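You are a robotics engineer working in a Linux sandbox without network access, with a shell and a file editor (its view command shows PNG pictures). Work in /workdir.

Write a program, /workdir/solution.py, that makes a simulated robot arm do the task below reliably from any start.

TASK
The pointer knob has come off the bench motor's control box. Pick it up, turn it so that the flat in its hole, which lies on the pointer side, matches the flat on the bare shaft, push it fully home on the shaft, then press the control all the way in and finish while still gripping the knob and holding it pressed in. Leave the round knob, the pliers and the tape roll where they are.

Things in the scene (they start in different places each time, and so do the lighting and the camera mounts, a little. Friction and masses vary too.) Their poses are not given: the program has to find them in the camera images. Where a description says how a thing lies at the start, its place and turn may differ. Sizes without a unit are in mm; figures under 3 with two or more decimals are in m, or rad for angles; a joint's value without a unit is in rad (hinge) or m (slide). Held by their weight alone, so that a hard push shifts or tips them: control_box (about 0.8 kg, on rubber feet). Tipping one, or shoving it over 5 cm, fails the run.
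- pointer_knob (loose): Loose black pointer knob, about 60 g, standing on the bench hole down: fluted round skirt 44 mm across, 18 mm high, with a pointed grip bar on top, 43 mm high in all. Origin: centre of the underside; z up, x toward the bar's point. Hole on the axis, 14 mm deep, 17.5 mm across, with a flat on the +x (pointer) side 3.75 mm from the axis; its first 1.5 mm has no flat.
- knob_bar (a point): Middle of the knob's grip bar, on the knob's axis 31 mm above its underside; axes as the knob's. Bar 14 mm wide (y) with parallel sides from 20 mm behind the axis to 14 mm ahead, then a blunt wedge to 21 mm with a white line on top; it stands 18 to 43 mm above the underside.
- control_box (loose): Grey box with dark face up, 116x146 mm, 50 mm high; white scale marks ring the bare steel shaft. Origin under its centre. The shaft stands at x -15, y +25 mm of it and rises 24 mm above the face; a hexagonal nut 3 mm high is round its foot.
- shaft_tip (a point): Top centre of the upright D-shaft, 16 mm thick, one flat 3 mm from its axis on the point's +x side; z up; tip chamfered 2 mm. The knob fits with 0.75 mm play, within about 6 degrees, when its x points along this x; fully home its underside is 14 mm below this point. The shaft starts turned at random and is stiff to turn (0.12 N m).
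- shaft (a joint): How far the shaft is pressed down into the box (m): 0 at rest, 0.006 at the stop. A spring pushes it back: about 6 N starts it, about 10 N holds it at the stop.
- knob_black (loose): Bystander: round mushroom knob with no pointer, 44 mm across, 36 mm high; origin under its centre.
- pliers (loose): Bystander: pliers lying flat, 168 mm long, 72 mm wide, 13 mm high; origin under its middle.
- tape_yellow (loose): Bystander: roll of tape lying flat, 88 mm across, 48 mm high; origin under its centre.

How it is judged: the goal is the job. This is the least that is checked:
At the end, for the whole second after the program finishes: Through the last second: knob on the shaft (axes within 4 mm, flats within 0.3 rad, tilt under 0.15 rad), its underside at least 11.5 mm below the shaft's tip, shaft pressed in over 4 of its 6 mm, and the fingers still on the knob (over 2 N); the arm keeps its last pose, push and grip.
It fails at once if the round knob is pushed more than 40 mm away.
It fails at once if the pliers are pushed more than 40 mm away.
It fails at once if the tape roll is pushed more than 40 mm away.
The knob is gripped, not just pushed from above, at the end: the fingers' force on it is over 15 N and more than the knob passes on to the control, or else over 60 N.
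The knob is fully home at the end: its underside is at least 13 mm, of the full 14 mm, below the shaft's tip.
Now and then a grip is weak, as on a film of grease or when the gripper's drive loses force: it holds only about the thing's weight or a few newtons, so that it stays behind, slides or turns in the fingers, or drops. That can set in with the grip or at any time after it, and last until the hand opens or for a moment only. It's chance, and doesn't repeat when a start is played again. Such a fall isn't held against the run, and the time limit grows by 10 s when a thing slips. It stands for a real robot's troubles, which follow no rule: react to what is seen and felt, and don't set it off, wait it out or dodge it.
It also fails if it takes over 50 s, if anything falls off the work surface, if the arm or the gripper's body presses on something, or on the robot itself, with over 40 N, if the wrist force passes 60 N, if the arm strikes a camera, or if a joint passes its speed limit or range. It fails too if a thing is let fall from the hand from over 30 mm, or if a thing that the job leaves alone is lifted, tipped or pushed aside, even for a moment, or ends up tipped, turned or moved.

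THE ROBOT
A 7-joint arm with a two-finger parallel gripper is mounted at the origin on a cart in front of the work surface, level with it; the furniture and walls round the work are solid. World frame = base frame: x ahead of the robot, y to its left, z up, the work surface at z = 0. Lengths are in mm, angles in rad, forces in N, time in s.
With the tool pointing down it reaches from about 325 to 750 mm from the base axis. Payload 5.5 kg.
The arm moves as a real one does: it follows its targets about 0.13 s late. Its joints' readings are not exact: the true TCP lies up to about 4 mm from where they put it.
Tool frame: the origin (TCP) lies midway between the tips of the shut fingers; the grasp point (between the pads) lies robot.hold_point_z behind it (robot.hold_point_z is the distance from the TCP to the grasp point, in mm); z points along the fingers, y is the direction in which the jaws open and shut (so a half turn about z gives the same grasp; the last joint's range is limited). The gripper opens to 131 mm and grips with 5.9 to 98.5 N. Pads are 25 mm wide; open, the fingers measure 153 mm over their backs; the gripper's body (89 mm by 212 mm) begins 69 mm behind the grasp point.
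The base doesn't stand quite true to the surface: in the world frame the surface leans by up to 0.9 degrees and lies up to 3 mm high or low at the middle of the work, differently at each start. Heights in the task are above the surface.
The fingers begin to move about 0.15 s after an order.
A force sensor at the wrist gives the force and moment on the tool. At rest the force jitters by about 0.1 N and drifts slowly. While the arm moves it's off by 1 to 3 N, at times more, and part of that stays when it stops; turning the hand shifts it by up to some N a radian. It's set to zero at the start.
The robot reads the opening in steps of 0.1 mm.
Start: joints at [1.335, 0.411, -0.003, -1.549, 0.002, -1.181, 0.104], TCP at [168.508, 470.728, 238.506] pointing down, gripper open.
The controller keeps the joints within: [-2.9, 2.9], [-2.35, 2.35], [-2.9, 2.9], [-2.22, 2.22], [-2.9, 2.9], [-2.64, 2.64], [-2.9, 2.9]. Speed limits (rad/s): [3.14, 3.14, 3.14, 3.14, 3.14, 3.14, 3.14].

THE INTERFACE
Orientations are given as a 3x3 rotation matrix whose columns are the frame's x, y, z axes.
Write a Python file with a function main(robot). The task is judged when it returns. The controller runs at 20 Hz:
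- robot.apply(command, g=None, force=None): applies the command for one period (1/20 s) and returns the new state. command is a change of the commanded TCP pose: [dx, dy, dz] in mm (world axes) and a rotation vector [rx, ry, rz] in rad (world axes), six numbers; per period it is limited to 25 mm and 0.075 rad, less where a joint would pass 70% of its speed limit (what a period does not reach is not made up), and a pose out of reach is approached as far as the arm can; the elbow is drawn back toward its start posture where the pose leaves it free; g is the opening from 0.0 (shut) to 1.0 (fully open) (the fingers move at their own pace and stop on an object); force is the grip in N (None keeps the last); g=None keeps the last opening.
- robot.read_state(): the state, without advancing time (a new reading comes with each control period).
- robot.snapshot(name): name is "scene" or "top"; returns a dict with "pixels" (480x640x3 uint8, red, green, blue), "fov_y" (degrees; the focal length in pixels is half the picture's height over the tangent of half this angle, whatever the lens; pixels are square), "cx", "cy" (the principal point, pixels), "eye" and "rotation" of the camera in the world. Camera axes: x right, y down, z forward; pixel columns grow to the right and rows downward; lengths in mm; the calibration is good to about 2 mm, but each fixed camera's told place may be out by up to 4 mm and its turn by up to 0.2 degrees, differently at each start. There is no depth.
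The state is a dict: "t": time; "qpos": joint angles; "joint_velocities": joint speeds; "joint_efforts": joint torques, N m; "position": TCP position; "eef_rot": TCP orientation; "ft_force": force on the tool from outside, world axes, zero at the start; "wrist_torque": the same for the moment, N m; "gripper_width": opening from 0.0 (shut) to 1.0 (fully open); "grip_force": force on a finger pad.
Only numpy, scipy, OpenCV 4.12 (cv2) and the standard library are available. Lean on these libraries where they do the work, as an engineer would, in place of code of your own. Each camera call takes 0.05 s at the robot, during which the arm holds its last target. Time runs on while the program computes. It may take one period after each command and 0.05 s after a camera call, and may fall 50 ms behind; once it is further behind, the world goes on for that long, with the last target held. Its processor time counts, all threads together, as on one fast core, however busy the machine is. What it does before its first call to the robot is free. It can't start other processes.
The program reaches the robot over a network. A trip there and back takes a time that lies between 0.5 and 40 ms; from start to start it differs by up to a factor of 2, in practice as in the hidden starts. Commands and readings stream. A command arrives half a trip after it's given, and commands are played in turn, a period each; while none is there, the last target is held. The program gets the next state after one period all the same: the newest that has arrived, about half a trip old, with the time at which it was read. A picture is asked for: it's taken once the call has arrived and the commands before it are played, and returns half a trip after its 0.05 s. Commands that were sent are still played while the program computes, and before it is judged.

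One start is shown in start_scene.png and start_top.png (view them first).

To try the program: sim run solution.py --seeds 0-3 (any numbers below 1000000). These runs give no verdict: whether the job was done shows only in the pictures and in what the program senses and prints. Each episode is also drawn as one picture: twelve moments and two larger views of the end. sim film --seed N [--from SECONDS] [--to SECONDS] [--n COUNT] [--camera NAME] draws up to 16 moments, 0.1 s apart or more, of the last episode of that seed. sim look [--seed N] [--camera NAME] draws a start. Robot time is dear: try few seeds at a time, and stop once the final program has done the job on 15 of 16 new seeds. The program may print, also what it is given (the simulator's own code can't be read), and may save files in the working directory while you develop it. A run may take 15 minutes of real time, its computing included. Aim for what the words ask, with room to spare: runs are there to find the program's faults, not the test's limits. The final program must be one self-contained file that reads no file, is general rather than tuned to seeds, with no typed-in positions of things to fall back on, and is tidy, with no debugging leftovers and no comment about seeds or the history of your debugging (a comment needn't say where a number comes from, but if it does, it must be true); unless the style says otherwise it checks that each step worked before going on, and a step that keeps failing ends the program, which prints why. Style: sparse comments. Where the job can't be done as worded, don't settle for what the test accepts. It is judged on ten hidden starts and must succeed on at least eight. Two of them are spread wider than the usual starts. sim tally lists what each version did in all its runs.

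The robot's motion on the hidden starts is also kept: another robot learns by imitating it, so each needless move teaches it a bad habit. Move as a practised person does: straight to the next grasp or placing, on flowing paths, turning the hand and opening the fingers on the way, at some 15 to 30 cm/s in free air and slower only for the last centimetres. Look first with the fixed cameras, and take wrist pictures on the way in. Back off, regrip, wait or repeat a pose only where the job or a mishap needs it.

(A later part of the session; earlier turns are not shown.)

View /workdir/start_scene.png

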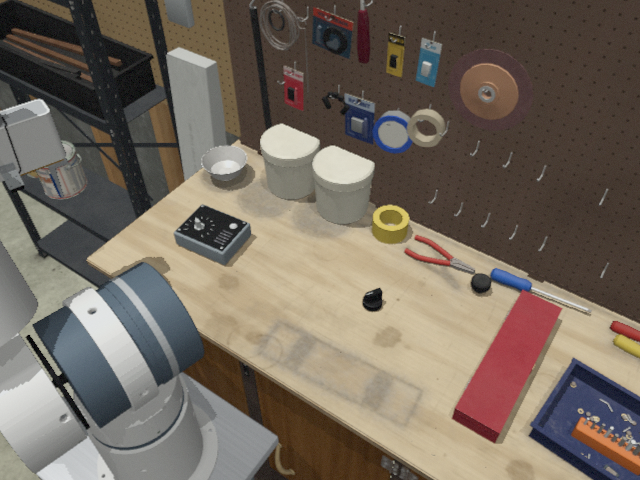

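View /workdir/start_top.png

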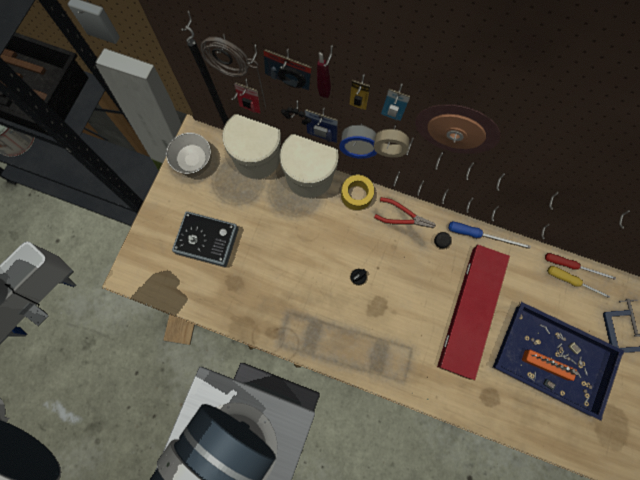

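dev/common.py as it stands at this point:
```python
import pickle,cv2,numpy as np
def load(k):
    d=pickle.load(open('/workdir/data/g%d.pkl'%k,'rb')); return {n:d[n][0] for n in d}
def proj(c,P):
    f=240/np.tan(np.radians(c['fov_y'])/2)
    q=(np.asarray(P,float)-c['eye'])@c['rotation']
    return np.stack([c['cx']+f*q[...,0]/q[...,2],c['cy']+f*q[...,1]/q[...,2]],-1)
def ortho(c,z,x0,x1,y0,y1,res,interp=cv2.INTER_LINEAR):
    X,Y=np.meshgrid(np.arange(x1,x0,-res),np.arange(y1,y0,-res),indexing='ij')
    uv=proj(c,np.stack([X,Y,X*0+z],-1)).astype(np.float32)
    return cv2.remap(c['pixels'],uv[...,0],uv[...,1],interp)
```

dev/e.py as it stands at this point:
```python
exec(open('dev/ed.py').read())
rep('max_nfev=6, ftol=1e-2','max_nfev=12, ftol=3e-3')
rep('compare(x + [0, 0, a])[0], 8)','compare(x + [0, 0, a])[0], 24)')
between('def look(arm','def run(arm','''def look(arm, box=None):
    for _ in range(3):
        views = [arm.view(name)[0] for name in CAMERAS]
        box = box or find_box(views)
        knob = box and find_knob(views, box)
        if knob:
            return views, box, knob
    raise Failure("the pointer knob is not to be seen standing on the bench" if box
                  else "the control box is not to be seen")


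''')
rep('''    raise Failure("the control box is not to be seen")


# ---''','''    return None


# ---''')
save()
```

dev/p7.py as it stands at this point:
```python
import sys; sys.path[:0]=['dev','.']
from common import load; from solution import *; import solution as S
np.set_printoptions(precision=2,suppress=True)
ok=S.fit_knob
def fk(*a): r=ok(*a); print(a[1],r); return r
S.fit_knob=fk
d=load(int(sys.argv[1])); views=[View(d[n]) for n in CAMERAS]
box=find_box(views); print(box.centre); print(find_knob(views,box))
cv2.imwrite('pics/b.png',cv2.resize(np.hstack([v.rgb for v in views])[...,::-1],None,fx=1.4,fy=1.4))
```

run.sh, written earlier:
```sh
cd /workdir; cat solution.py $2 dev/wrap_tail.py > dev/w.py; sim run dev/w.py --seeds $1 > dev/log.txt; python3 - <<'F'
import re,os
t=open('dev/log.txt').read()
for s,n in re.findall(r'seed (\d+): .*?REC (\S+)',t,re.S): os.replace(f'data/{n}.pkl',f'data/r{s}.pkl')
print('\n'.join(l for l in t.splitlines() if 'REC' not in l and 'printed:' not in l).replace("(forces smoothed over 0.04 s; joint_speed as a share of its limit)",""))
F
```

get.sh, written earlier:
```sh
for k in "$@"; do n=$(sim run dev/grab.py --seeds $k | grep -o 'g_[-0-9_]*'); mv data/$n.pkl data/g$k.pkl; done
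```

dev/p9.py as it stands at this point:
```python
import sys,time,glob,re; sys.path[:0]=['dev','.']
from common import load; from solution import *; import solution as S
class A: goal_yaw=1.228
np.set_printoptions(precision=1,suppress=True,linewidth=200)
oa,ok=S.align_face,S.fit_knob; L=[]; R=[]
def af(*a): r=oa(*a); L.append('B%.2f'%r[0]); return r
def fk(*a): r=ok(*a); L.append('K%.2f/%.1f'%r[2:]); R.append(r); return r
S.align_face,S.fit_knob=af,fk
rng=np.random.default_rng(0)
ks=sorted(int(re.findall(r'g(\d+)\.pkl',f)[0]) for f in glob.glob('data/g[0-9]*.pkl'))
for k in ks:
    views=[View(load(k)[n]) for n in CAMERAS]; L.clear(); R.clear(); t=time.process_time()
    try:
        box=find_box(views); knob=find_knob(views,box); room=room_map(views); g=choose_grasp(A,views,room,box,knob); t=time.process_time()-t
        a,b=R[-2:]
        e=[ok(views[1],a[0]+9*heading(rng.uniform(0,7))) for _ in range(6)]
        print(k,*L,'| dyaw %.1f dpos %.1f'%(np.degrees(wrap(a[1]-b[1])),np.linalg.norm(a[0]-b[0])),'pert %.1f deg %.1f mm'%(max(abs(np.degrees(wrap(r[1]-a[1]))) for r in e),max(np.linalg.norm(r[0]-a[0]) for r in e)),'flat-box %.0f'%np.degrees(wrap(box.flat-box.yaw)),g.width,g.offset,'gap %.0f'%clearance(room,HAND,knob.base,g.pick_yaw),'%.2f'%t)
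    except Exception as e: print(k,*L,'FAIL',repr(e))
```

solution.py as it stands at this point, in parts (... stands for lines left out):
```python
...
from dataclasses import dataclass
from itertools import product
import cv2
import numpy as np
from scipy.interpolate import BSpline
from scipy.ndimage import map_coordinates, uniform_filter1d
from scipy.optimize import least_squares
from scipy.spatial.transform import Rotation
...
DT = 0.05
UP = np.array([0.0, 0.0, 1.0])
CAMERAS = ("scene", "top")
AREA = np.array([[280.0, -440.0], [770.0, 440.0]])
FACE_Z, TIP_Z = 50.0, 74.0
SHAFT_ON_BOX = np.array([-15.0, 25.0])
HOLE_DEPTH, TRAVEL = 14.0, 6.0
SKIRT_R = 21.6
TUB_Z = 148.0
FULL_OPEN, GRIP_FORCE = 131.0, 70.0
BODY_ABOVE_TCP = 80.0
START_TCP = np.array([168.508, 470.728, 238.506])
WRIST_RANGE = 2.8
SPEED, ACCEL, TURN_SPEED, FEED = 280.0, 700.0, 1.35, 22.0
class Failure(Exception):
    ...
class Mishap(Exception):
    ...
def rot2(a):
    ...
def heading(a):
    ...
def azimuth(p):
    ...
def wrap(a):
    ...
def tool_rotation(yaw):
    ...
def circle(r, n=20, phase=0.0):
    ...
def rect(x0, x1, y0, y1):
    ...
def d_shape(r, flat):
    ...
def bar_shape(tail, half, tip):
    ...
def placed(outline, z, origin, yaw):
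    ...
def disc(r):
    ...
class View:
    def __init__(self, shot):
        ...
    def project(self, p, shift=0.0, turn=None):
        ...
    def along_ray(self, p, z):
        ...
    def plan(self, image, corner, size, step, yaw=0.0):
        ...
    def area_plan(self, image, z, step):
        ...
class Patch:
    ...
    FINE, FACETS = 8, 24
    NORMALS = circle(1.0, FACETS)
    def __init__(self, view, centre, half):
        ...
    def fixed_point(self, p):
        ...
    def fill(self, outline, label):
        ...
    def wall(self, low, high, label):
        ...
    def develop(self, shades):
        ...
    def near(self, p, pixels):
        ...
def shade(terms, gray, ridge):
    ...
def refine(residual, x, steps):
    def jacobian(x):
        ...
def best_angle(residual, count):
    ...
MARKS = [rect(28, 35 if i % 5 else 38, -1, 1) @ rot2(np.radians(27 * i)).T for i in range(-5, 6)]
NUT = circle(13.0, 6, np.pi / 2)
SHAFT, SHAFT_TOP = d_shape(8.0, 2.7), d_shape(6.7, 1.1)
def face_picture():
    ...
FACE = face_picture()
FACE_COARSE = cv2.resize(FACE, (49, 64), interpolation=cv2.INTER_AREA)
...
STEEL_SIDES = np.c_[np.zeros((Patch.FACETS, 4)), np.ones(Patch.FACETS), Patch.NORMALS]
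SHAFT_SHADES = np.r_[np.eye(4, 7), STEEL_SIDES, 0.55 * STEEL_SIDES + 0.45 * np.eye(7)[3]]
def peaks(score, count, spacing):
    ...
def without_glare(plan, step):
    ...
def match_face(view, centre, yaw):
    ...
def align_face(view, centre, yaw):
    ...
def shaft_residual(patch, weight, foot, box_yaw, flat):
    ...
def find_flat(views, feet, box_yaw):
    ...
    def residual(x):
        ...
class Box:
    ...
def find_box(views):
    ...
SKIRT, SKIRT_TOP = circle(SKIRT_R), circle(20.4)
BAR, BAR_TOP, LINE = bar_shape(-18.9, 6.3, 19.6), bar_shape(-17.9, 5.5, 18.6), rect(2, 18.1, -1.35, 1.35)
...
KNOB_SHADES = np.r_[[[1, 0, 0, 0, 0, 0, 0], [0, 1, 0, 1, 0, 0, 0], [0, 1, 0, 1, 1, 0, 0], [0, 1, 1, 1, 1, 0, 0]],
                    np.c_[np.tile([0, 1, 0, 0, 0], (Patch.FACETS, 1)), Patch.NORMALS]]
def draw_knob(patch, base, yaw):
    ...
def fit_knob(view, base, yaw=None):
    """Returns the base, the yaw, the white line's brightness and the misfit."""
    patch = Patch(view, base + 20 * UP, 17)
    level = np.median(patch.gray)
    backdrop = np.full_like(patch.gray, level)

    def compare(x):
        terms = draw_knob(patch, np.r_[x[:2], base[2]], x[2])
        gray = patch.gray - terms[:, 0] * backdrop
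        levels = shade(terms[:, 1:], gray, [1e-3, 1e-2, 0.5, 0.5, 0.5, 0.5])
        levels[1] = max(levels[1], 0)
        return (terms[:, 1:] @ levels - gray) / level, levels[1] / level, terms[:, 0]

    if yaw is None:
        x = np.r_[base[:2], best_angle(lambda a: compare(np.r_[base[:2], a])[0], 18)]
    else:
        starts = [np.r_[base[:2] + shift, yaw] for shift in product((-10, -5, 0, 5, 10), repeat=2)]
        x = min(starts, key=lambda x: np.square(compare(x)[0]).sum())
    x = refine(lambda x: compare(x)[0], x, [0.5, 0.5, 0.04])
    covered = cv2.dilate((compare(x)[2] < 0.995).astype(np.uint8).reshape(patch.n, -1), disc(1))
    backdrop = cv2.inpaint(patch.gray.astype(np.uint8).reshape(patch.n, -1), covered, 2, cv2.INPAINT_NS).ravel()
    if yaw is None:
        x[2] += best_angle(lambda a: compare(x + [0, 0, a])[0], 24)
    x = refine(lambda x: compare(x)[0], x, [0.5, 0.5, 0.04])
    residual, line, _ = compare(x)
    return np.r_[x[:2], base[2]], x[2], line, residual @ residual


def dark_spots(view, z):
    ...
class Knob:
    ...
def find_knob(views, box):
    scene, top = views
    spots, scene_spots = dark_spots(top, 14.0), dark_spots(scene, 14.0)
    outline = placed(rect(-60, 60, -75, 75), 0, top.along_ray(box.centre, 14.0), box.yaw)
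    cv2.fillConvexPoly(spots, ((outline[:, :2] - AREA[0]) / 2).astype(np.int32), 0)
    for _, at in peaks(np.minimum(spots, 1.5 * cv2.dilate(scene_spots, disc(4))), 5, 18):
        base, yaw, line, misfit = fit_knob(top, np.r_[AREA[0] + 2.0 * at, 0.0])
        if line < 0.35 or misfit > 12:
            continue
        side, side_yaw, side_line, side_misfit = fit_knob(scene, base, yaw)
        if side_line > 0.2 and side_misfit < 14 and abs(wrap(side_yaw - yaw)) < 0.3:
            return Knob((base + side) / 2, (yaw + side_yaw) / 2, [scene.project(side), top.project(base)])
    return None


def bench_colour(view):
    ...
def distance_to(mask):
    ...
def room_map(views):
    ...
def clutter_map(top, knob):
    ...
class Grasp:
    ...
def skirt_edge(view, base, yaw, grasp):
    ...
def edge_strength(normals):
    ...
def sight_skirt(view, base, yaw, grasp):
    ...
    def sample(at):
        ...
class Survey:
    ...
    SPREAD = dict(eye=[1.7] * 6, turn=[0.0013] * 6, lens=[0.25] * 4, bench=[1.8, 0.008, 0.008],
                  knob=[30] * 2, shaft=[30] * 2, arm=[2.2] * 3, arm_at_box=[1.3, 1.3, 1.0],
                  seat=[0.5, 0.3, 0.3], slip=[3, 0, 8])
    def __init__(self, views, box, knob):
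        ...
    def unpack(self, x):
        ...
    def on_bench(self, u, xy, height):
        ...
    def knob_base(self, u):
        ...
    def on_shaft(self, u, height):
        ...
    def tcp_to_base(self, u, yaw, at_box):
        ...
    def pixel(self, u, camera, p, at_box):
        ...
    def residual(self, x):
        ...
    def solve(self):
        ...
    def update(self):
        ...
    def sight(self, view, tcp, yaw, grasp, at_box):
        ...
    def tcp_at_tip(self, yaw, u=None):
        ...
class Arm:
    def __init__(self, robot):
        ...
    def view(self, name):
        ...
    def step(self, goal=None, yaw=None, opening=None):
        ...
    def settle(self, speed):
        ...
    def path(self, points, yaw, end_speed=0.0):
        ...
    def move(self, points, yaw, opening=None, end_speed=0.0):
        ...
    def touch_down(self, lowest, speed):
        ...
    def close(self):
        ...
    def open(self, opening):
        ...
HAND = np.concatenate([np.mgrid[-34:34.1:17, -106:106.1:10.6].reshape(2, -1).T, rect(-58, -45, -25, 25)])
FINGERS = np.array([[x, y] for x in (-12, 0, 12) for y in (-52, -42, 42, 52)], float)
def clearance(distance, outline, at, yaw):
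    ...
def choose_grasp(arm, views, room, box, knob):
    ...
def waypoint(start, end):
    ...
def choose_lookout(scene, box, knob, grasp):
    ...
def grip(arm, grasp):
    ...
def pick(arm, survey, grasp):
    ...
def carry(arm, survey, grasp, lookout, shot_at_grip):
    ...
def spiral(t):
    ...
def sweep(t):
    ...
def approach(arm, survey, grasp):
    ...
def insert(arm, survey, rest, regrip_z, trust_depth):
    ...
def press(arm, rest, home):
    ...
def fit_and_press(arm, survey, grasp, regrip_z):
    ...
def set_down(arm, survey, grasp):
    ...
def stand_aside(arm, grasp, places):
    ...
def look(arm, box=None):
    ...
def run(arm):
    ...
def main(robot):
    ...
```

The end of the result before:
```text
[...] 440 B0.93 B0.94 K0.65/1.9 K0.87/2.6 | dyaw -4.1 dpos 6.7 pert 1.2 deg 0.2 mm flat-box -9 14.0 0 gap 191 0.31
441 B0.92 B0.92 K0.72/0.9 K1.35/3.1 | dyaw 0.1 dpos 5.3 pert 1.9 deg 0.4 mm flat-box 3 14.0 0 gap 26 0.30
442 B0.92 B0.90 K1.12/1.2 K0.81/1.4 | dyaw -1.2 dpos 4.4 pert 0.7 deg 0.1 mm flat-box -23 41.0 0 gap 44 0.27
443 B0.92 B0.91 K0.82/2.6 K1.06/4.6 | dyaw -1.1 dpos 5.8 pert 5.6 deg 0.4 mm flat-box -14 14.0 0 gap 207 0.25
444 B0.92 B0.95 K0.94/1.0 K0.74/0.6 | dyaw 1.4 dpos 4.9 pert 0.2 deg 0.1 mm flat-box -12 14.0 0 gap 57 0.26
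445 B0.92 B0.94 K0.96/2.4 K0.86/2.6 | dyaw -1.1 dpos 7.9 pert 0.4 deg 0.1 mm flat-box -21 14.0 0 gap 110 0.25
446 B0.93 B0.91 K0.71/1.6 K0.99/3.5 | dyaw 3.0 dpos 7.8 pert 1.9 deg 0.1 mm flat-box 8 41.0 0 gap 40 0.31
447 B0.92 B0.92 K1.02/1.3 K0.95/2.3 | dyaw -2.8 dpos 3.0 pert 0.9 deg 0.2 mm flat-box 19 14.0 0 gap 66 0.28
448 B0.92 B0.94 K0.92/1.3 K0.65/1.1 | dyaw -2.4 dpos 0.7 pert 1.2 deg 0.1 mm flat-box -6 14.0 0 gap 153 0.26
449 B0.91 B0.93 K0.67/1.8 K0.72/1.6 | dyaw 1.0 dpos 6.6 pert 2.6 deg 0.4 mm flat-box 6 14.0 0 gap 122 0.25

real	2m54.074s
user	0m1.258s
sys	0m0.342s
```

```bash
cd /workdir; sed -i 's/if line < 0.35 or misfit > 12/if line < 0.2 or misfit > 12/; s/if side_line > 0.2 and/if side_line > 0.35 and/' solution.py
cat > dev/p10.py <<'E'
import sys,glob,re; sys.path[:0]=['dev','.']
from common import load; from solution import *; import solution as S
ks=sorted(int(re.findall(r'g(\d+)\.pkl',f)[0]) for f in glob.glob('data/g[0-9]*.pkl')); n=0
for k in ks:
    views=[View(load(k)[n_]) for n_ in CAMERAS]; scene,top=views; box=find_box(views); knob=find_knob(views,box)
    assert knob,k
    spots, scene_spots = dark_spots(top, 14.0), dark_spots(scene, 14.0)
    outline = placed(rect(-60, 60, -75, 75), 0, top.along_ray(box.centre, 14.0), box.yaw)
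    cv2.fillConvexPoly(spots, ((outline[:, :2] - AREA[0]) / 2).astype(np.int32), 0)
    for i,(_, at) in enumerate(peaks(np.minimum(spots, 1.5 * cv2.dilate(scene_spots, disc(4))), 5, 18)):
        b,y,l,m=fit_knob(top,np.r_[AREA[0]+2*at,0])
        if np.linalg.norm(b-knob.base)<15: continue
        n+=1
        if l>0.2 and m<12:
            r=fit_knob(scene,b,y); print(k,i,b.round(),'%.2f %.1f | %.2f %.1f %.2f'%(l,m,r[2],r[3],wrap(r[1]-y)))
print(len(ks),n)
E
OMP_NUM_THREADS=1 python3 dev/p10.py
```

```text
7 2 [624. 368.   0.] 1.66 9.7 | 0.26 6.0 -0.09
8 4 [623. 365.   0.] 1.57 7.2 | 0.16 1.6 -1.18
9 4 [616. 376.   0.] 0.88 4.9 | 0.08 3.3 0.56
10 3 [ 736. -402.    0.] 0.33 7.6 | 0.82 18.3 -0.01
13 3 [623. 372.   0.] 0.95 6.9 | 0.01 3.9 0.29
202 4 [436. 277.   0.] 0.51 9.1 | 0.49 245.2 -0.73
206 2 [736. -71.   0.] 0.23 7.8 | 0.00 6.8 0.09
210 3 [ 728. -360.    0.] 0.55 11.4 | 0.73 52.4 0.01
210 4 [ 736. -411.    0.] 0.54 11.2 | 0.00 35.1 -0.30
213 3 [ 730. -349.    0.] 0.53 8.5 | 0.08 23.3 0.02
217 4 [618. 373.   0.] 1.60 7.0 | 1.11 6.1 -0.08
219 2 [613. 371.   0.] 1.15 5.0 | 0.04 6.3 -0.12
220 2 [607. 380.   0.] 1.31 7.5 | 0.00 5.5 0.52
220 3 [636. 356.   0.] 1.22 10.9 | 0.00 3.7 0.27
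224 3 [600. 389.   0.] 0.65 5.4 | 0.83 3.9 0.33
228 2 [608. 390.   0.] 0.86 5.4 | 0.17 3.9 0.65
229 4 [ 736. -400.    0.] 0.46 7.2 | 0.56 24.2 0.04
400 2 [ 732. -352.    0.] 0.68 10.1 | 0.66 28.4 0.14
400 4 [726. -99.   0.] 0.26 4.5 | 0.00 5.2 0.00
401 2 [698.  -8.   0.] 0.22 9.3 | 0.20 8.4 -0.28
401 4 [635. 355.   0.] 0.96 5.9 | 0.27 5.6 -0.56
406 3 [620. 370.   0.] 1.09 7.1 | 0.52 18.8 0.04
408 4 [482.  -2.   0.] 0.25 11.7 | 0.00 10.8 0.22
411 4 [524. -84.   0.] 0.27 8.6 | 3.39 120.2 -0.05
414 2 [622. 368.   0.] 1.48 6.5 | 0.64 8.1 0.37
415 4 [618. 372.   0.] 1.30 6.6 | 0.00 9.9 -0.09
417 3 [478. 205.   0.] 0.41 4.1 | 0.00 204.5 -0.40
418 4 [ 738. -402.    0.] 0.30 8.0 | 0.00 31.4 0.02
419 2 [713. 353.   0.] 0.22 4.9 | 0.00 3.2 -1.02
423 4 [607. 389.   0.] 0.65 6.1 | 0.00 4.5 0.64
424 4 [ 743. -401.    0.] 0.48 7.9 | 0.00 36.2 -0.04
426 4 [ 739. -405.    0.] 0.39 7.4 | 0.02 28.5 0.02
427 3 [523. 100.   0.] 0.45 6.9 | 0.00 635.4 -0.18
430 3 [573.  84.   0.] 0.60 8.5 | 1.09 23.8 -0.28
435 3 [607. 393.   0.] 1.07 7.2 | 0.29 2.1 -0.51
436 3 [614. 396.   0.] 0.51 7.7 | 0.05 2.3 0.20
437 3 [616. 378.   0.] 1.26 7.9 | 1.23 3.6 -0.30
438 3 [620. 370.   0.] 1.34 8.3 | 0.13 3.2 -0.76
440 3 [615. 387.   0.] 0.87 8.3 | 1.45 4.1 -0.11
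443 4 [660. 344.   0.] 1.07 6.6 | 0.12 2.7 0.56
448 3 [637. 356.   0.] 1.54 8.9 | 1.92 3.0 0.56
449 4 [ 733. -402.    0.] 0.44 5.9 | 0.48 16.1 0.05
98 390
```

```bash
cd /workdir; cat > dev/e.py <<'E'
exec(open('dev/ed.py').read())
rep('''    """Returns the base, the yaw, the white line's brightness and the misfit."""''','''    """Returns the base, the yaw, the white line's brightness, the misfit and the body's brightness."""''')
rep('''    residual, line, _ = compare(x)
    return np.r_[x[:2], base[2]], x[2], line, residual @ residual''','''    residual, line, clear = compare(x)
    return np.r_[x[:2], base[2]], x[2], line, residual @ residual, np.median(patch.gray[clear < 0.1]) / level''')
rep('base, yaw, line, misfit = fit_knob','base, yaw, line, misfit, body = fit_knob')
rep('side_line, side_misfit = fit_knob','side_line, side_misfit, side_body = fit_knob')
save()
E
python3 dev/e.py; python3 - <<'E'
s=open('dev/p10.py').read()
s=s.replace("b,y,l,m=fit","b,y,l,m,bd=fit").replace("        if np.linalg.norm(b-knob.base)<15: continue","        if np.linalg.norm(b-knob.base)<15: T.append((bd,fit_knob(scene,b,y)[4])); continue").replace("n=0\n","n=0; T=[]\n")
s=s.replace("r=fit_knob(scene,b,y); print(","r=fit_knob(scene,b,y)\n            if r[3]<14 and r[2]>0.2: print('%.2f %.2f'%(bd,r[4]),")
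s+="T=np.array(T); print(np.sort(T,0)[-5:],np.sort(T.min(1))[-5:])\n"
open('dev/p10.py','w').write(s)
E
OMP_NUM_THREADS=1 python3 dev/p10.py
```

```text
0.66 0.60 7 2 [624. 368.   0.] 1.66 9.7 | 0.26 6.0 -0.09
0.59 0.52 217 4 [618. 373.   0.] 1.60 7.0 | 1.11 6.1 -0.08
0.50 0.72 224 3 [600. 389.   0.] 0.65 5.4 | 0.83 3.9 0.33
0.97 0.95 401 2 [698.  -8.   0.] 0.22 9.3 | 0.20 8.4 -0.28
0.58 0.81 401 4 [635. 355.   0.] 0.96 5.9 | 0.27 5.6 -0.56
0.60 0.47 414 2 [622. 368.   0.] 1.48 6.5 | 0.64 8.1 0.37
0.40 0.59 435 3 [607. 393.   0.] 1.07 7.2 | 0.29 2.1 -0.51
0.40 0.63 437 3 [616. 378.   0.] 1.26 7.9 | 1.23 3.6 -0.30
0.40 0.55 440 3 [615. 387.   0.] 0.87 8.3 | 1.45 4.1 -0.11
0.42 0.62 448 3 [637. 356.   0.] 1.54 8.9 | 1.92 3.0 0.56
98 390
[[0.39263803 0.47428572]
 [0.39583334 0.47712418]
 [0.40136054 0.4890511 ]
 [0.40384614 0.5987261 ]
 [0.4047619  0.5987261 ]] [0.35       0.3529412  0.35869566 0.35897437 0.3731884 ]
```

```bash
cd /workdir; python3 - <<'E'
s=open('dev/p10.py').read()
s=s.replace("for i,(_, at)","for i,(v, at)").replace("T.append((bd,fit_knob(scene,b,y)[4]))","T.append((bd+fit_knob(scene,b,y)[4],-v,i))").replace("print('%.2f %.2f'%(bd,r[4]),","print('%.2f %.2f'%(bd+r[4],v),")
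open('dev/p10.py','w').write(s)
E
OMP_NUM_THREADS=1 python3 dev/p10.py
```

```text
1.26 0.70 7 2 [624. 368.   0.] 1.66 9.7 | 0.26 6.0 -0.09
1.11 0.61 217 4 [618. 373.   0.] 1.60 7.0 | 1.11 6.1 -0.08
1.22 0.55 224 3 [600. 389.   0.] 0.65 5.4 | 0.83 3.9 0.33
1.92 0.58 401 2 [698.  -8.   0.] 0.22 9.3 | 0.20 8.4 -0.28
1.39 0.53 401 4 [635. 355.   0.] 0.96 5.9 | 0.27 5.6 -0.56
1.06 0.63 414 2 [622. 368.   0.] 1.48 6.5 | 0.64 8.1 0.37
1.00 0.64 435 3 [607. 393.   0.] 1.07 7.2 | 0.29 2.1 -0.51
1.04 0.67 437 3 [616. 378.   0.] 1.26 7.9 | 1.23 3.6 -0.30
0.95 0.68 440 3 [615. 387.   0.] 0.87 8.3 | 1.45 4.1 -0.11
1.04 0.71 448 3 [637. 356.   0.] 1.54 8.9 | 1.92 3.0 0.56
98 390
[[ 0.75361025 -0.77852494  1.        ]
 [ 0.77405077 -0.76680529  1.        ]
 [ 0.78886694 -0.76177728  1.        ]
 [ 0.80281806 -0.60922682  3.        ]
 [ 0.82712418 -0.59552056  4.        ]] [-0.77852494 -0.76680529 -0.76177728 -0.60922682 -0.59552056]
```

```bash
cd /workdir; cat > dev/e.py <<'E'
exec(open('dev/ed.py').read())
rep('side_misfit < 14 and abs','side_misfit < 14 and body + side_body < 0.92 and abs')
save()
E
python3 dev/e.py; sed -i "s/%r\[2:\]/%r[2:4]/; s/range(6)\]/range(1)]/" dev/p9.py; OMP_NUM_THREADS=1 python3 dev/p9.py > dev/o9; grep -c . dev/o9; grep FAIL dev/o9; awk 'length>120' solution.py; sed -n '/^def find_knob/,/^def bench/p' solution.py; cp solution.py dev/v_final_candidate.py; sim run solution.py --seeds 301 | sed 's/(forces.*limit)//' | grep -v 'printed\|drawn'
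```

```text
98
def find_knob(views, box):
    scene, top = views
    spots, scene_spots = dark_spots(top, 14.0), dark_spots(scene, 14.0)
    outline = placed(rect(-60, 60, -75, 75), 0, top.along_ray(box.centre, 14.0), box.yaw)
    cv2.fillConvexPoly(spots, ((outline[:, :2] - AREA[0]) / 2).astype(np.int32), 0)
    for _, at in peaks(np.minimum(spots, 1.5 * cv2.dilate(scene_spots, disc(4))), 5, 18):
        base, yaw, line, misfit, body = fit_knob(top, np.r_[AREA[0] + 2.0 * at, 0.0])
        if line < 0.2 or misfit > 12:
            continue
        side, side_yaw, side_line, side_misfit, side_body = fit_knob(scene, base, yaw)
        if side_line > 0.35 and side_misfit < 14 and body + side_body < 0.92 and abs(wrap(side_yaw - yaw)) < 0.3:
            return Knob((base + side) / 2, (yaw + side_yaw) / 2, [scene.project(side), top.project(base)])
    return None


def bench_colour(view):
seed 301: ran (12.71 s, 0.37 s of it while the program computed)
  peaks : {'wrist_N': 19.05, 'joint_speed': 0.31}
    At 4.4 s the knob slipped out of the fingers.
    Done: the knob is home (about 12 mm down the shaft) and the control is held 6.2 mm in, with a push of 20 N and a grip of 70 N.
1 run
```

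```bash
cd /workdir; sim run solution.py --seeds 500-507 | sed 's/(forces.*limit)//' | grep -v 'printed\|drawn'
```

```text
seed 500: ran (10.34 s, 0.5 s of it while the program computed)
  peaks : {'wrist_N': 21.12, 'joint_speed': 0.2}
    Done: the knob is home (about 12 mm down the shaft) and the control is held 5.9 mm in, with a push of 21 N and a grip of 70 N.
seed 501: ran (13.05 s, 0.32 s of it while the program computed)
  peaks : {'wrist_N': 18.38, 'joint_speed': 0.31}
    Done: the knob is home (about 14 mm down the shaft) and the control is held 6.6 mm in, with a push of 18 N and a grip of 70 N.
seed 502: ran (14.6 s, 0.33 s of it while the program computed)
  peaks : {'wrist_N': 18.0, 'joint_speed': 0.37}
    At 7.3 s the grip or the push did not hold; gripping anew on the shaft.
    At 8.7 s the grip or the push did not hold; gripping anew on the shaft.
    Done: the knob is home (flats felt to engage) and the control is held 5.8 mm in, with a push of 18 N and a grip of 70 N.
seed 503: ran (10.93 s, 0.42 s of it while the program computed)
  peaks : {'wrist_N': 20.59, 'joint_speed': 0.26}
    Done: the knob is home (about 13 mm down the shaft) and the control is held 6.2 mm in, with a push of 20 N and a grip of 70 N.
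seed 504: ran (11.99 s, 0.38 s of it while the program computed)
  peaks : {'wrist_N': 20.67, 'joint_speed': 0.48}
    Done: the knob is home (about 12 mm down the shaft) and the control is held 6.3 mm in, with a push of 20 N and a grip of 70 N.
seed 505: ran (11.12 s, 0.39 s of it while the program computed)
  peaks : {'wrist_N': 30.84, 'joint_speed': 0.43}
    Done: the knob is home (about 13 mm down the shaft) and the control is held 6.9 mm in, with a push of 26 N and a grip of 70 N.
seed 506: ran (13.33 s, 0.4 s of it while the program computed)
  peaks : {'wrist_N': 19.29, 'joint_speed': 0.31}
    Done: the knob is home (about 14 mm down the shaft) and the control is held 6.2 mm in, with a push of 19 N and a grip of 70 N.
seed 507: ran (12.31 s, 0.52 s of it while the program computed)
  peaks : {'wrist_N': 19.75, 'joint_speed': 0.25}
    Done: the knob is home (about 14 mm down the shaft) and the control is held 6.0 mm in, with a push of 19 N and a grip of 70 N.
8 run
```

```bash
cd /workdir; sim film --seed 502 --from 5.5 --to 14.6 --n 16 --camera scene; sim run solution.py --seeds 508-515 | sed 's/(forces.*limit)//' | grep -v 'printed\|drawn'
```

```text
picture: /workdir/pics/part_1_502.png
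seed 508: ran (12.43 s, 0.45 s of it while the program computed)
  peaks : {'wrist_N': 23.01, 'joint_speed': 0.26}
    Done: the knob is home (about 13 mm down the shaft) and the control is held 6.2 mm in, with a push of 19 N and a grip of 70 N.
seed 509: ran (12.77 s, 0.33 s of it while the program computed)
  peaks : {'wrist_N': 17.06, 'joint_speed': 0.3}
    At 7.8 s the grip or the push did not hold; gripping anew on the shaft.
    Done: the knob is home (flats felt to engage) and the control is held 5.1 mm in, with a push of 17 N and a grip of 70 N.
seed 510: ran (12.69 s, 0.36 s of it while the program computed)
  peaks : {'wrist_N': 24.1, 'joint_speed': 0.25}
    Done: the knob is home (about 14 mm down the shaft) and the control is held 6.3 mm in, with a push of 22 N and a grip of 70 N.
seed 511: ran (11.77 s, 0.34 s of it while the program computed)
  peaks : {'wrist_N': 27.61, 'joint_speed': 0.51}
    Done: the knob is home (about 13 mm down the shaft) and the control is held 6.0 mm in, with a push of 27 N and a grip of 70 N.
seed 512: ran (14.29 s, 0.38 s of it while the program computed)
  peaks : {'wrist_N': 20.46, 'joint_speed': 0.29}
    Done: the knob is home (about 9 mm down the shaft) and the control is held 6.9 mm in, with a push of 21 N and a grip of 70 N.
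seed 513: ran (3.88 s, 2.15 s of it while the program computed)
  peaks : {'wrist_N': 0.13, 'joint_speed': 0.0}
    Stopped: the pointer knob is not to be seen standing on the bench.
seed 514: ran (11.89 s, 0.47 s of it while the program computed)
  peaks : {'wrist_N': 29.2, 'joint_speed': 0.38}
    Done: the knob is home (about 15 mm down the shaft) and the control is held 6.0 mm in, with a push of 26 N and a grip of 70 N.
seed 515: ran (10.65 s, 0.33 s of it while the program computed)
  peaks : {'wrist_N': 18.51, 'joint_speed': 0.44}
    Done: the knob is home (about 15 mm down the shaft) and the control is held 6.3 mm in, with a push of 19 N and a grip of 70 N.
8 run
```

```bash
cd /workdir; bash dev/get.sh 513; python3 dev/p7.py 513; cat dev/run.sh; cat dev/dbg.py | head -60; cat dev/show.py; ls pics | grep _512
```

View /workdir/pics/b.png

View /workdir/pics/part_1_502.png

```text
[550.12 -69.46  50.  ]
[510. 224.   0.] (array([511.78, 226.09,   0.  ]), np.float64(0.09913835618303511), np.float64(0.7323545106749588), np.float64(3.0850671553142877), np.float32(0.30666667))
[511.78 226.09   0.  ] (array([495.14, 232.67,   0.  ]), np.float64(0.09232185672958292), np.float64(0.0), np.float64(22.788467481494827), np.float32(0.4059406))
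[ 654. -344.    0.] (array([ 658.06, -345.72,    0.  ]), np.float64(1.3519145250267912), np.float64(0.0), np.float64(4.247721907254213), np.float32(0.38194445))
[730. -90.   0.] (array([727.81, -93.55,   0.  ]), np.float64(4.350174877859174), np.float64(0.05133516602991737), np.float64(15.57577590678417), np.float32(0.5827338))
[ 724. -348.    0.] (array([ 727.8, -348. ,    0. ]), np.float64(1.9065614559926678), np.float64(0.0), np.float64(6.076482707882934), np.float32(0.5423077))
[ 728. -396.    0.] (array([ 727.08, -398.76,    0.  ]), np.float64(5.8362670792474765), np.float64(0.6554405822495395), np.float64(8.862310316550852), np.float32(0.6699029))
[ 727.08 -398.76    0.  ] (array([ 726.41, -389.04,    0.  ]), np.float64(5.861840943105683), np.float64(0.49732208429557284), np.float64(27.8526755573168), np.float32(0.77227724))
None
cd /workdir; cat solution.py $2 dev/wrap_tail.py > dev/w.py; sim run dev/w.py --seeds $1 > dev/log.txt; python3 - <<'F'
import re,os
t=open('dev/log.txt').read()
for s,n in re.findall(r'seed (\d+): .*?REC (\S+)',t,re.S): os.replace(f'data/{n}.pkl',f'data/r{s}.pkl')
print('\n'.join(l for l in t.splitlines() if 'REC' not in l and 'printed:' not in l).replace("(forces smoothed over 0.04 s; joint_speed as a share of its limit)",""))
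F

INJ=None
_app,_ins,_press=approach,insert,press
def approach(arm,sv,g):
    tip=sv.tip0=sv.tcp_at_tip(g.place_yaw); sv.y0=g.place_yaw
    print('t %.1f'%arm.state['t'],'w',g.width,'sight',[s[2] for s in sv.sightings],'misfit %.1f'%sv.misfit,sv.slipped,tip,'flat %.0f'%np.degrees(wrap(sv.box.flat)))
    if INJ:
        d=np.r_[INJ[:2],0]; f=sv.tcp_at_tip; sv.tcp_at_tip=lambda y,u=None:f(y,u)+d; g.place_yaw+=np.radians(INJ[2])
    return _app(arm,sv,g)
def insert(arm,sv,*a,**k):
    r=_ins(arm,sv,*a,**k); tip=sv.tip0
    if r: print('t %.1f'%arm.state['t'],'home at',np.r_[arm.tcp[:2],r]-tip,'twist %.0f'%np.degrees(wrap(arm.yaw-sv.y0)),'touch',None if sv.touch is None else sv.touch[0]-tip)
    return r
import sys,pickle,numpy as np
np.set_printoptions(precision=1,suppress=True,linewidth=200,floatmode='fixed')
log,pics=pickle.load(open('/workdir/data/r%s.pkl'%sys.argv[1],'rb')); t0=float(sys.argv[2]); t1=float(sys.argv[3]); ev=int(sys.argv[4]) if len(sys.argv)>4 else 1
p=log[0][1]['position'].copy(); print('nominal-start',[168.508,470.728,238.506]-p,[(n,round(s['t'],2)) for n,_,s in pics]); last=p
for i,(c,s,nm) in enumerate(log):
    p=p+c[:3]; R=s['eef_rot']; v=np.linalg.norm(s['position']-last)*20; last=s['position']
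    if t0<=s['t']<=t1 and i%ev==0: print('%-16s %.2f'%(nm,s['t']),s['position'],s['position']-p,'v%3.0f y%.1f'%(v,np.degrees(np.arctan2(R[1,0],R[0,0]))),s['ft_force'],'%.0f w%.1f %.0f'%(s['wrist_torque'][2]*1000,s['gripper_width']*131,s['grip_force']))
film_175_512.png
```

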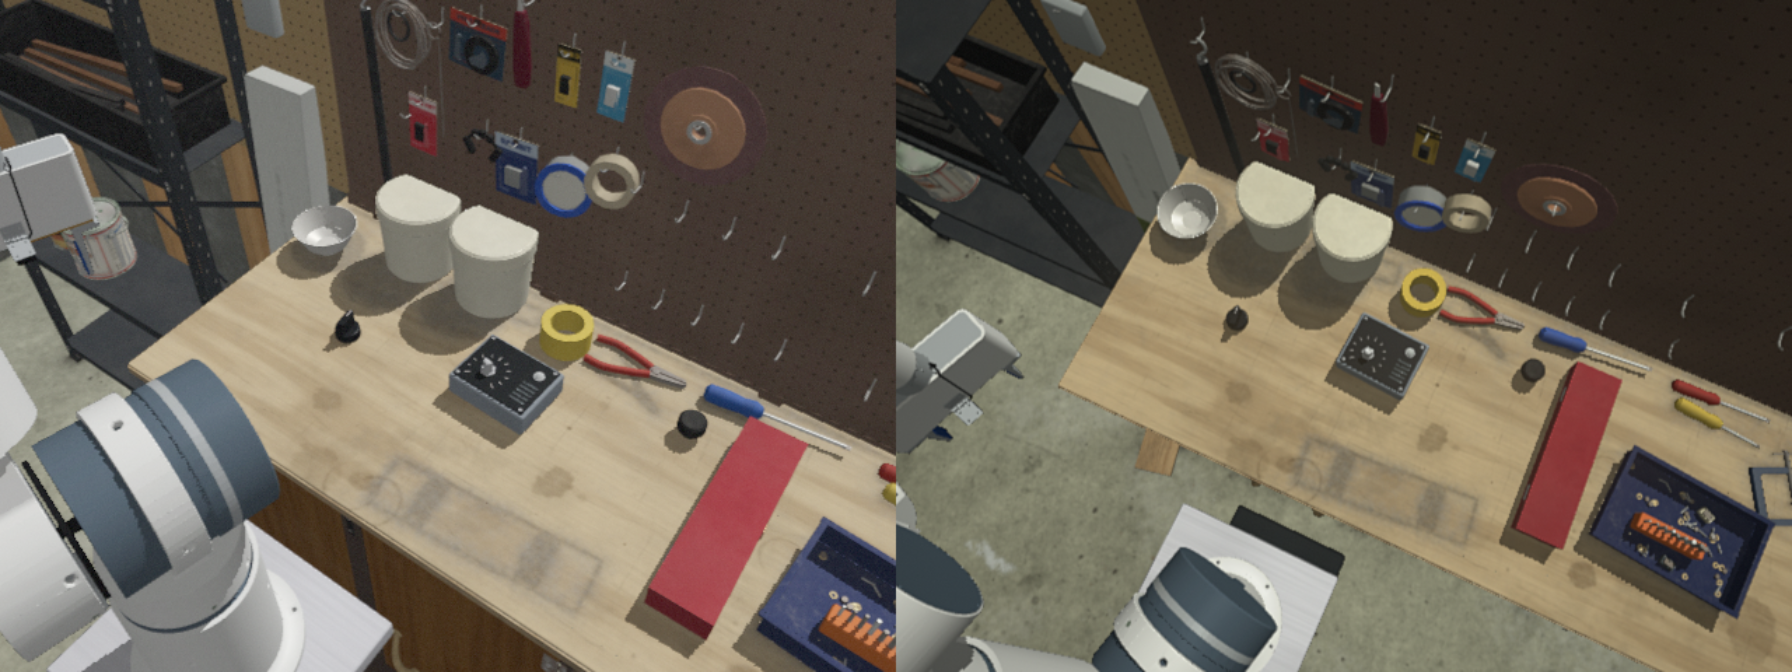

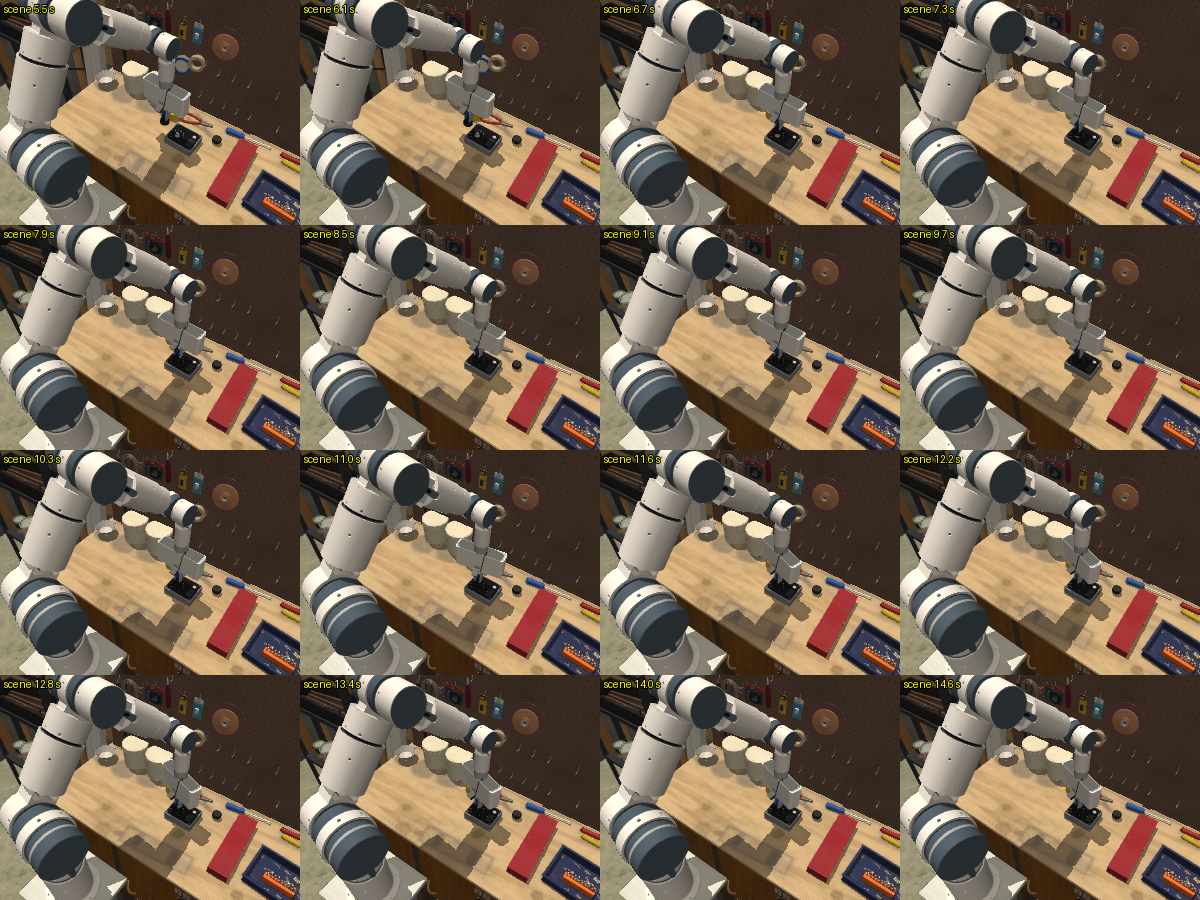

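```bash
cd /workdir; cp pics/film_175_512.png pics/keep512.png; sim film --seed 512 --from 7.5 --to 14.2 --n 16 --camera scene; bash dev/run.sh 512 dev/dbg.py; python3 dev/show.py 512 7.0 15 2
```

```text
picture: /workdir/pics/part_2_512.png
seed 512: ran (12.64 s, 0.43 s of it while the program computed)
  peaks : {'wrist_N': 18.47, 'joint_speed': 0.29}
    t 7.8 w 14.0 sight [False, True] misfit 12.4 False [405.6  254.45  94.77] flat -9
    t 10.0 home at [  0.17   0.05 -13.67] twist -0 touch None
    Done: the knob is home (about 14 mm down the shaft) and the control is held 5.9 mm in, with a push of 19 N and a grip of 70 N.
seed 512 drawn, picture: /workdir/pics/film_177_512.png
1 run
nominal-start [ 1.0 -0.3  0.3] [('scene', 0.07), ('top', 0.13), ('scene', 4.69), ('scene', 7.82)]
move<carry       7.09 [433.1 177.6 182.8] [ 14.1 -31.0   1.1] v217 y142.5 [1.7 0.0 1.1] 3 w13.7 70
move<carry       7.19 [425.9 197.0 184.3] [ 12.7 -27.3   1.5] v202 y149.8 [-0.2  1.3 -0.7] 6 w13.7 70
move<carry       7.29 [418.3 213.2 184.9] [  9.7 -23.4   1.0] v171 y156.1 [-0.5 -0.5 -0.4] 0 w13.7 70
move<carry       7.39 [411.7 226.0 185.2] [  6.4 -19.6   0.7] v136 y161.3 [-1.2  1.3 -0.3] 12 w13.7 70
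move<carry       7.49 [408.4 236.9 187.2] [  5.3 -14.6   2.2] v108 y165.3 [-0.2  0.4 -1.2] 1 w13.7 70
move<carry       7.59 [405.8 245.5 189.0] [ 3.7 -8.7  3.8] v 91 y168.2 [-0.6 -1.1 -0.5] -2 w13.7 70
move<carry       7.69 [404.5 252.9 189.8] [ 2.7 -2.1  4.6] v 62 y170.3 [-1.1  0.8  0.0] 10 w13.7 70
move<approach    7.92 [403.5 253.5 186.4] [ 1.6 -1.4  1.4] v 59 y171.1 [-0.2 -0.8 -0.1] -4 w13.7 70
move<approach    8.02 [403.2 254.2 185.8] [ 0.9 -0.8  3.4] v  8 y171.2 [-0.4 -0.0 -0.2] 2 w13.7 70
move<approach    8.12 [402.8 253.5 184.3] [-0.4 -1.4  9.5] v 25 y171.1 [-0.7 -0.8  0.8] 1 w13.7 70
move<approach    8.22 [404.4 254.4 179.1] [ 0.3 -0.4 18.1] v 69 y171.1 [-0.3 -0.3  0.3] -7 w13.7 70
move<approach    8.32 [407.3 257.0 169.1] [ 2.8  2.3 24.6] v123 y171.1 [-0.0  0.1  1.5] -6 w13.7 70
move<approach    8.42 [406.2 257.0 153.0] [ 1.6  2.3 23.6] v166 y171.0 [-0.2 -0.6 -0.2] -4 w13.7 70
move<approach    8.52 [405.9 256.9 137.0] [ 1.3  2.1 19.2] v156 y171.0 [ 0.9 -0.3 -0.6] 1 w13.7 70
move<approach    8.62 [405.7 256.7 123.6] [ 1.1  1.9 14.0] v126 y171.0 [-0.8 -0.0  0.4] 11 w13.7 70
move<approach    8.72 [405.7 256.1 113.6] [1.1 1.4 9.0] v 91 y171.0 [ 0.5 -0.8 -2.0] 3 w13.7 70
move<approach    8.82 [405.7 255.3 107.3] [1.1 0.5 5.3] v 55 y171.1 [-0.6 -0.9 -1.3] -2 w13.7 70
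approach<approach 8.92 [406.5 254.6 103.9] [ 1.9 -0.2  3.7] v 30 y171.2 [-0.2 -0.5 -0.9] -6 w13.7 70
approach<approach 9.02 [406.1 253.8 101.6] [ 1.5 -0.9  3.6] v 26 y171.3 [ 0.5 -0.7 -0.7] -2 w13.7 70
insert<insert    9.12 [404.9 253.4  99.0] [ 0.3 -1.3  3.2] v 28 y171.2 [ 0.3 -0.9  0.1] -4 w13.7 70
insert<insert    9.22 [404.0 252.9  96.3] [-0.6 -1.9  2.7] v 28 y171.2 [-0.5 -1.2 -0.6] -6 w13.7 70
insert<insert    9.32 [404.7 253.6  94.4] [ 0.1 -1.2  3.0] v 22 y171.2 [ 0.2 -0.2  0.4] -6 w13.7 70
insert<insert    9.42 [405.2 254.1  92.4] [ 0.6 -0.6  3.2] v 21 y171.2 [ 0.2 -0.3  0.3] -4 w13.7 70
insert<insert    9.52 [405.3 254.2  90.3] [ 0.7 -0.6  3.3] v 22 y171.2 [ 0.4  0.1 -0.0] -4 w13.7 70
insert<insert    9.62 [405.4 254.3  88.1] [ 0.8 -0.5  3.3] v 22 y171.2 [0.2 0.2 0.2] 1 w13.7 70
insert<insert    9.72 [405.5 254.3  85.9] [ 0.9 -0.4  3.3] v 22 y171.2 [-0.1  0.2  0.7] -1 w13.7 70
insert<insert    9.82 [405.5 254.4  83.8] [ 0.9 -0.3  3.4] v 22 y171.2 [ 0.1 -0.2  0.1] 1 w13.7 70
insert<insert    9.92 [405.5 254.4  81.6] [ 1.0 -0.3  3.4] v 22 y171.2 [ 0.0 -0.3  2.6] -3 w13.7 70
press<fit_and_press 10.02 [405.9 254.5  79.8] [ 1.3 -0.2  3.4] v 20 y171.2 [-1.5 -0.8  6.6] 2 w13.7 70
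press<fit_and_press 10.12 [405.8 254.5  77.9] [ 1.2 -0.3  1.6] v 18 y171.2 [-1.3 -0.6  7.0] 4 w13.7 70
press<fit_and_press 10.22 [405.8 254.5  77.0] [ 1.2 -0.3  0.7] v  6 y171.2 [-1.3 -0.6  7.7] 9 w13.7 70
press<fit_and_press 10.32 [405.9 254.5  76.9] [ 1.3 -0.3  0.9] v  1 y171.2 [-1.8 -0.6  8.2] 8 w13.7 70
press<fit_and_press 10.42 [405.8 254.5  76.7] [ 1.3 -0.3  1.1] v  2 y171.2 [-2.1 -0.8  8.4] 12 w13.7 70
press<fit_and_press 10.52 [405.8 254.5  76.5] [ 1.2 -0.3  1.1] v  3 y171.2 [-1.9 -0.9  8.6] 8 w13.7 70
press<fit_and_press 10.62 [405.8 254.5  76.1] [ 1.2 -0.3  1.1] v  3 y171.2 [-1.7 -0.9  8.6] 1 w13.7 70
press<fit_and_press 10.72 [405.8 254.5  75.8] [ 1.2 -0.3  1.1] v  3 y171.2 [-1.9 -0.9  9.0] -3 w13.7 70
press<fit_and_press 10.82 [405.8 254.5  75.6] [ 1.2 -0.3  1.1] v  3 y171.2 [-2.0 -0.7  9.3] 4 w13.7 70
press<fit_and_press 10.92 [405.9 254.5  75.4] [ 1.3 -0.3  1.2] v  1 y171.2 [-2.7 -0.7 11.9] 8 w13.7 70
press<fit_and_press 11.02 [405.9 254.5  75.3] [ 1.3 -0.3  1.3] v  1 y171.2 [-3.2 -0.9 14.8] 13 w13.7 70
press<fit_and_press 11.12 [406.0 254.5  75.3] [ 1.4 -0.2  1.3] v  1 y171.2 [-3.6 -1.1 17.2] 6 w13.7 70
press<fit_and_press 11.22 [406.0 254.5  75.2] [ 1.4 -0.2  1.2] v  0 y171.2 [-4.2 -1.2 18.4] 22 w13.7 70
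press<fit_and_press 11.32 [406.2 254.6  75.2] [ 1.6 -0.2  1.3] v  0 y171.2 [-3.8 -1.3 18.1] 20 w13.7 70
```

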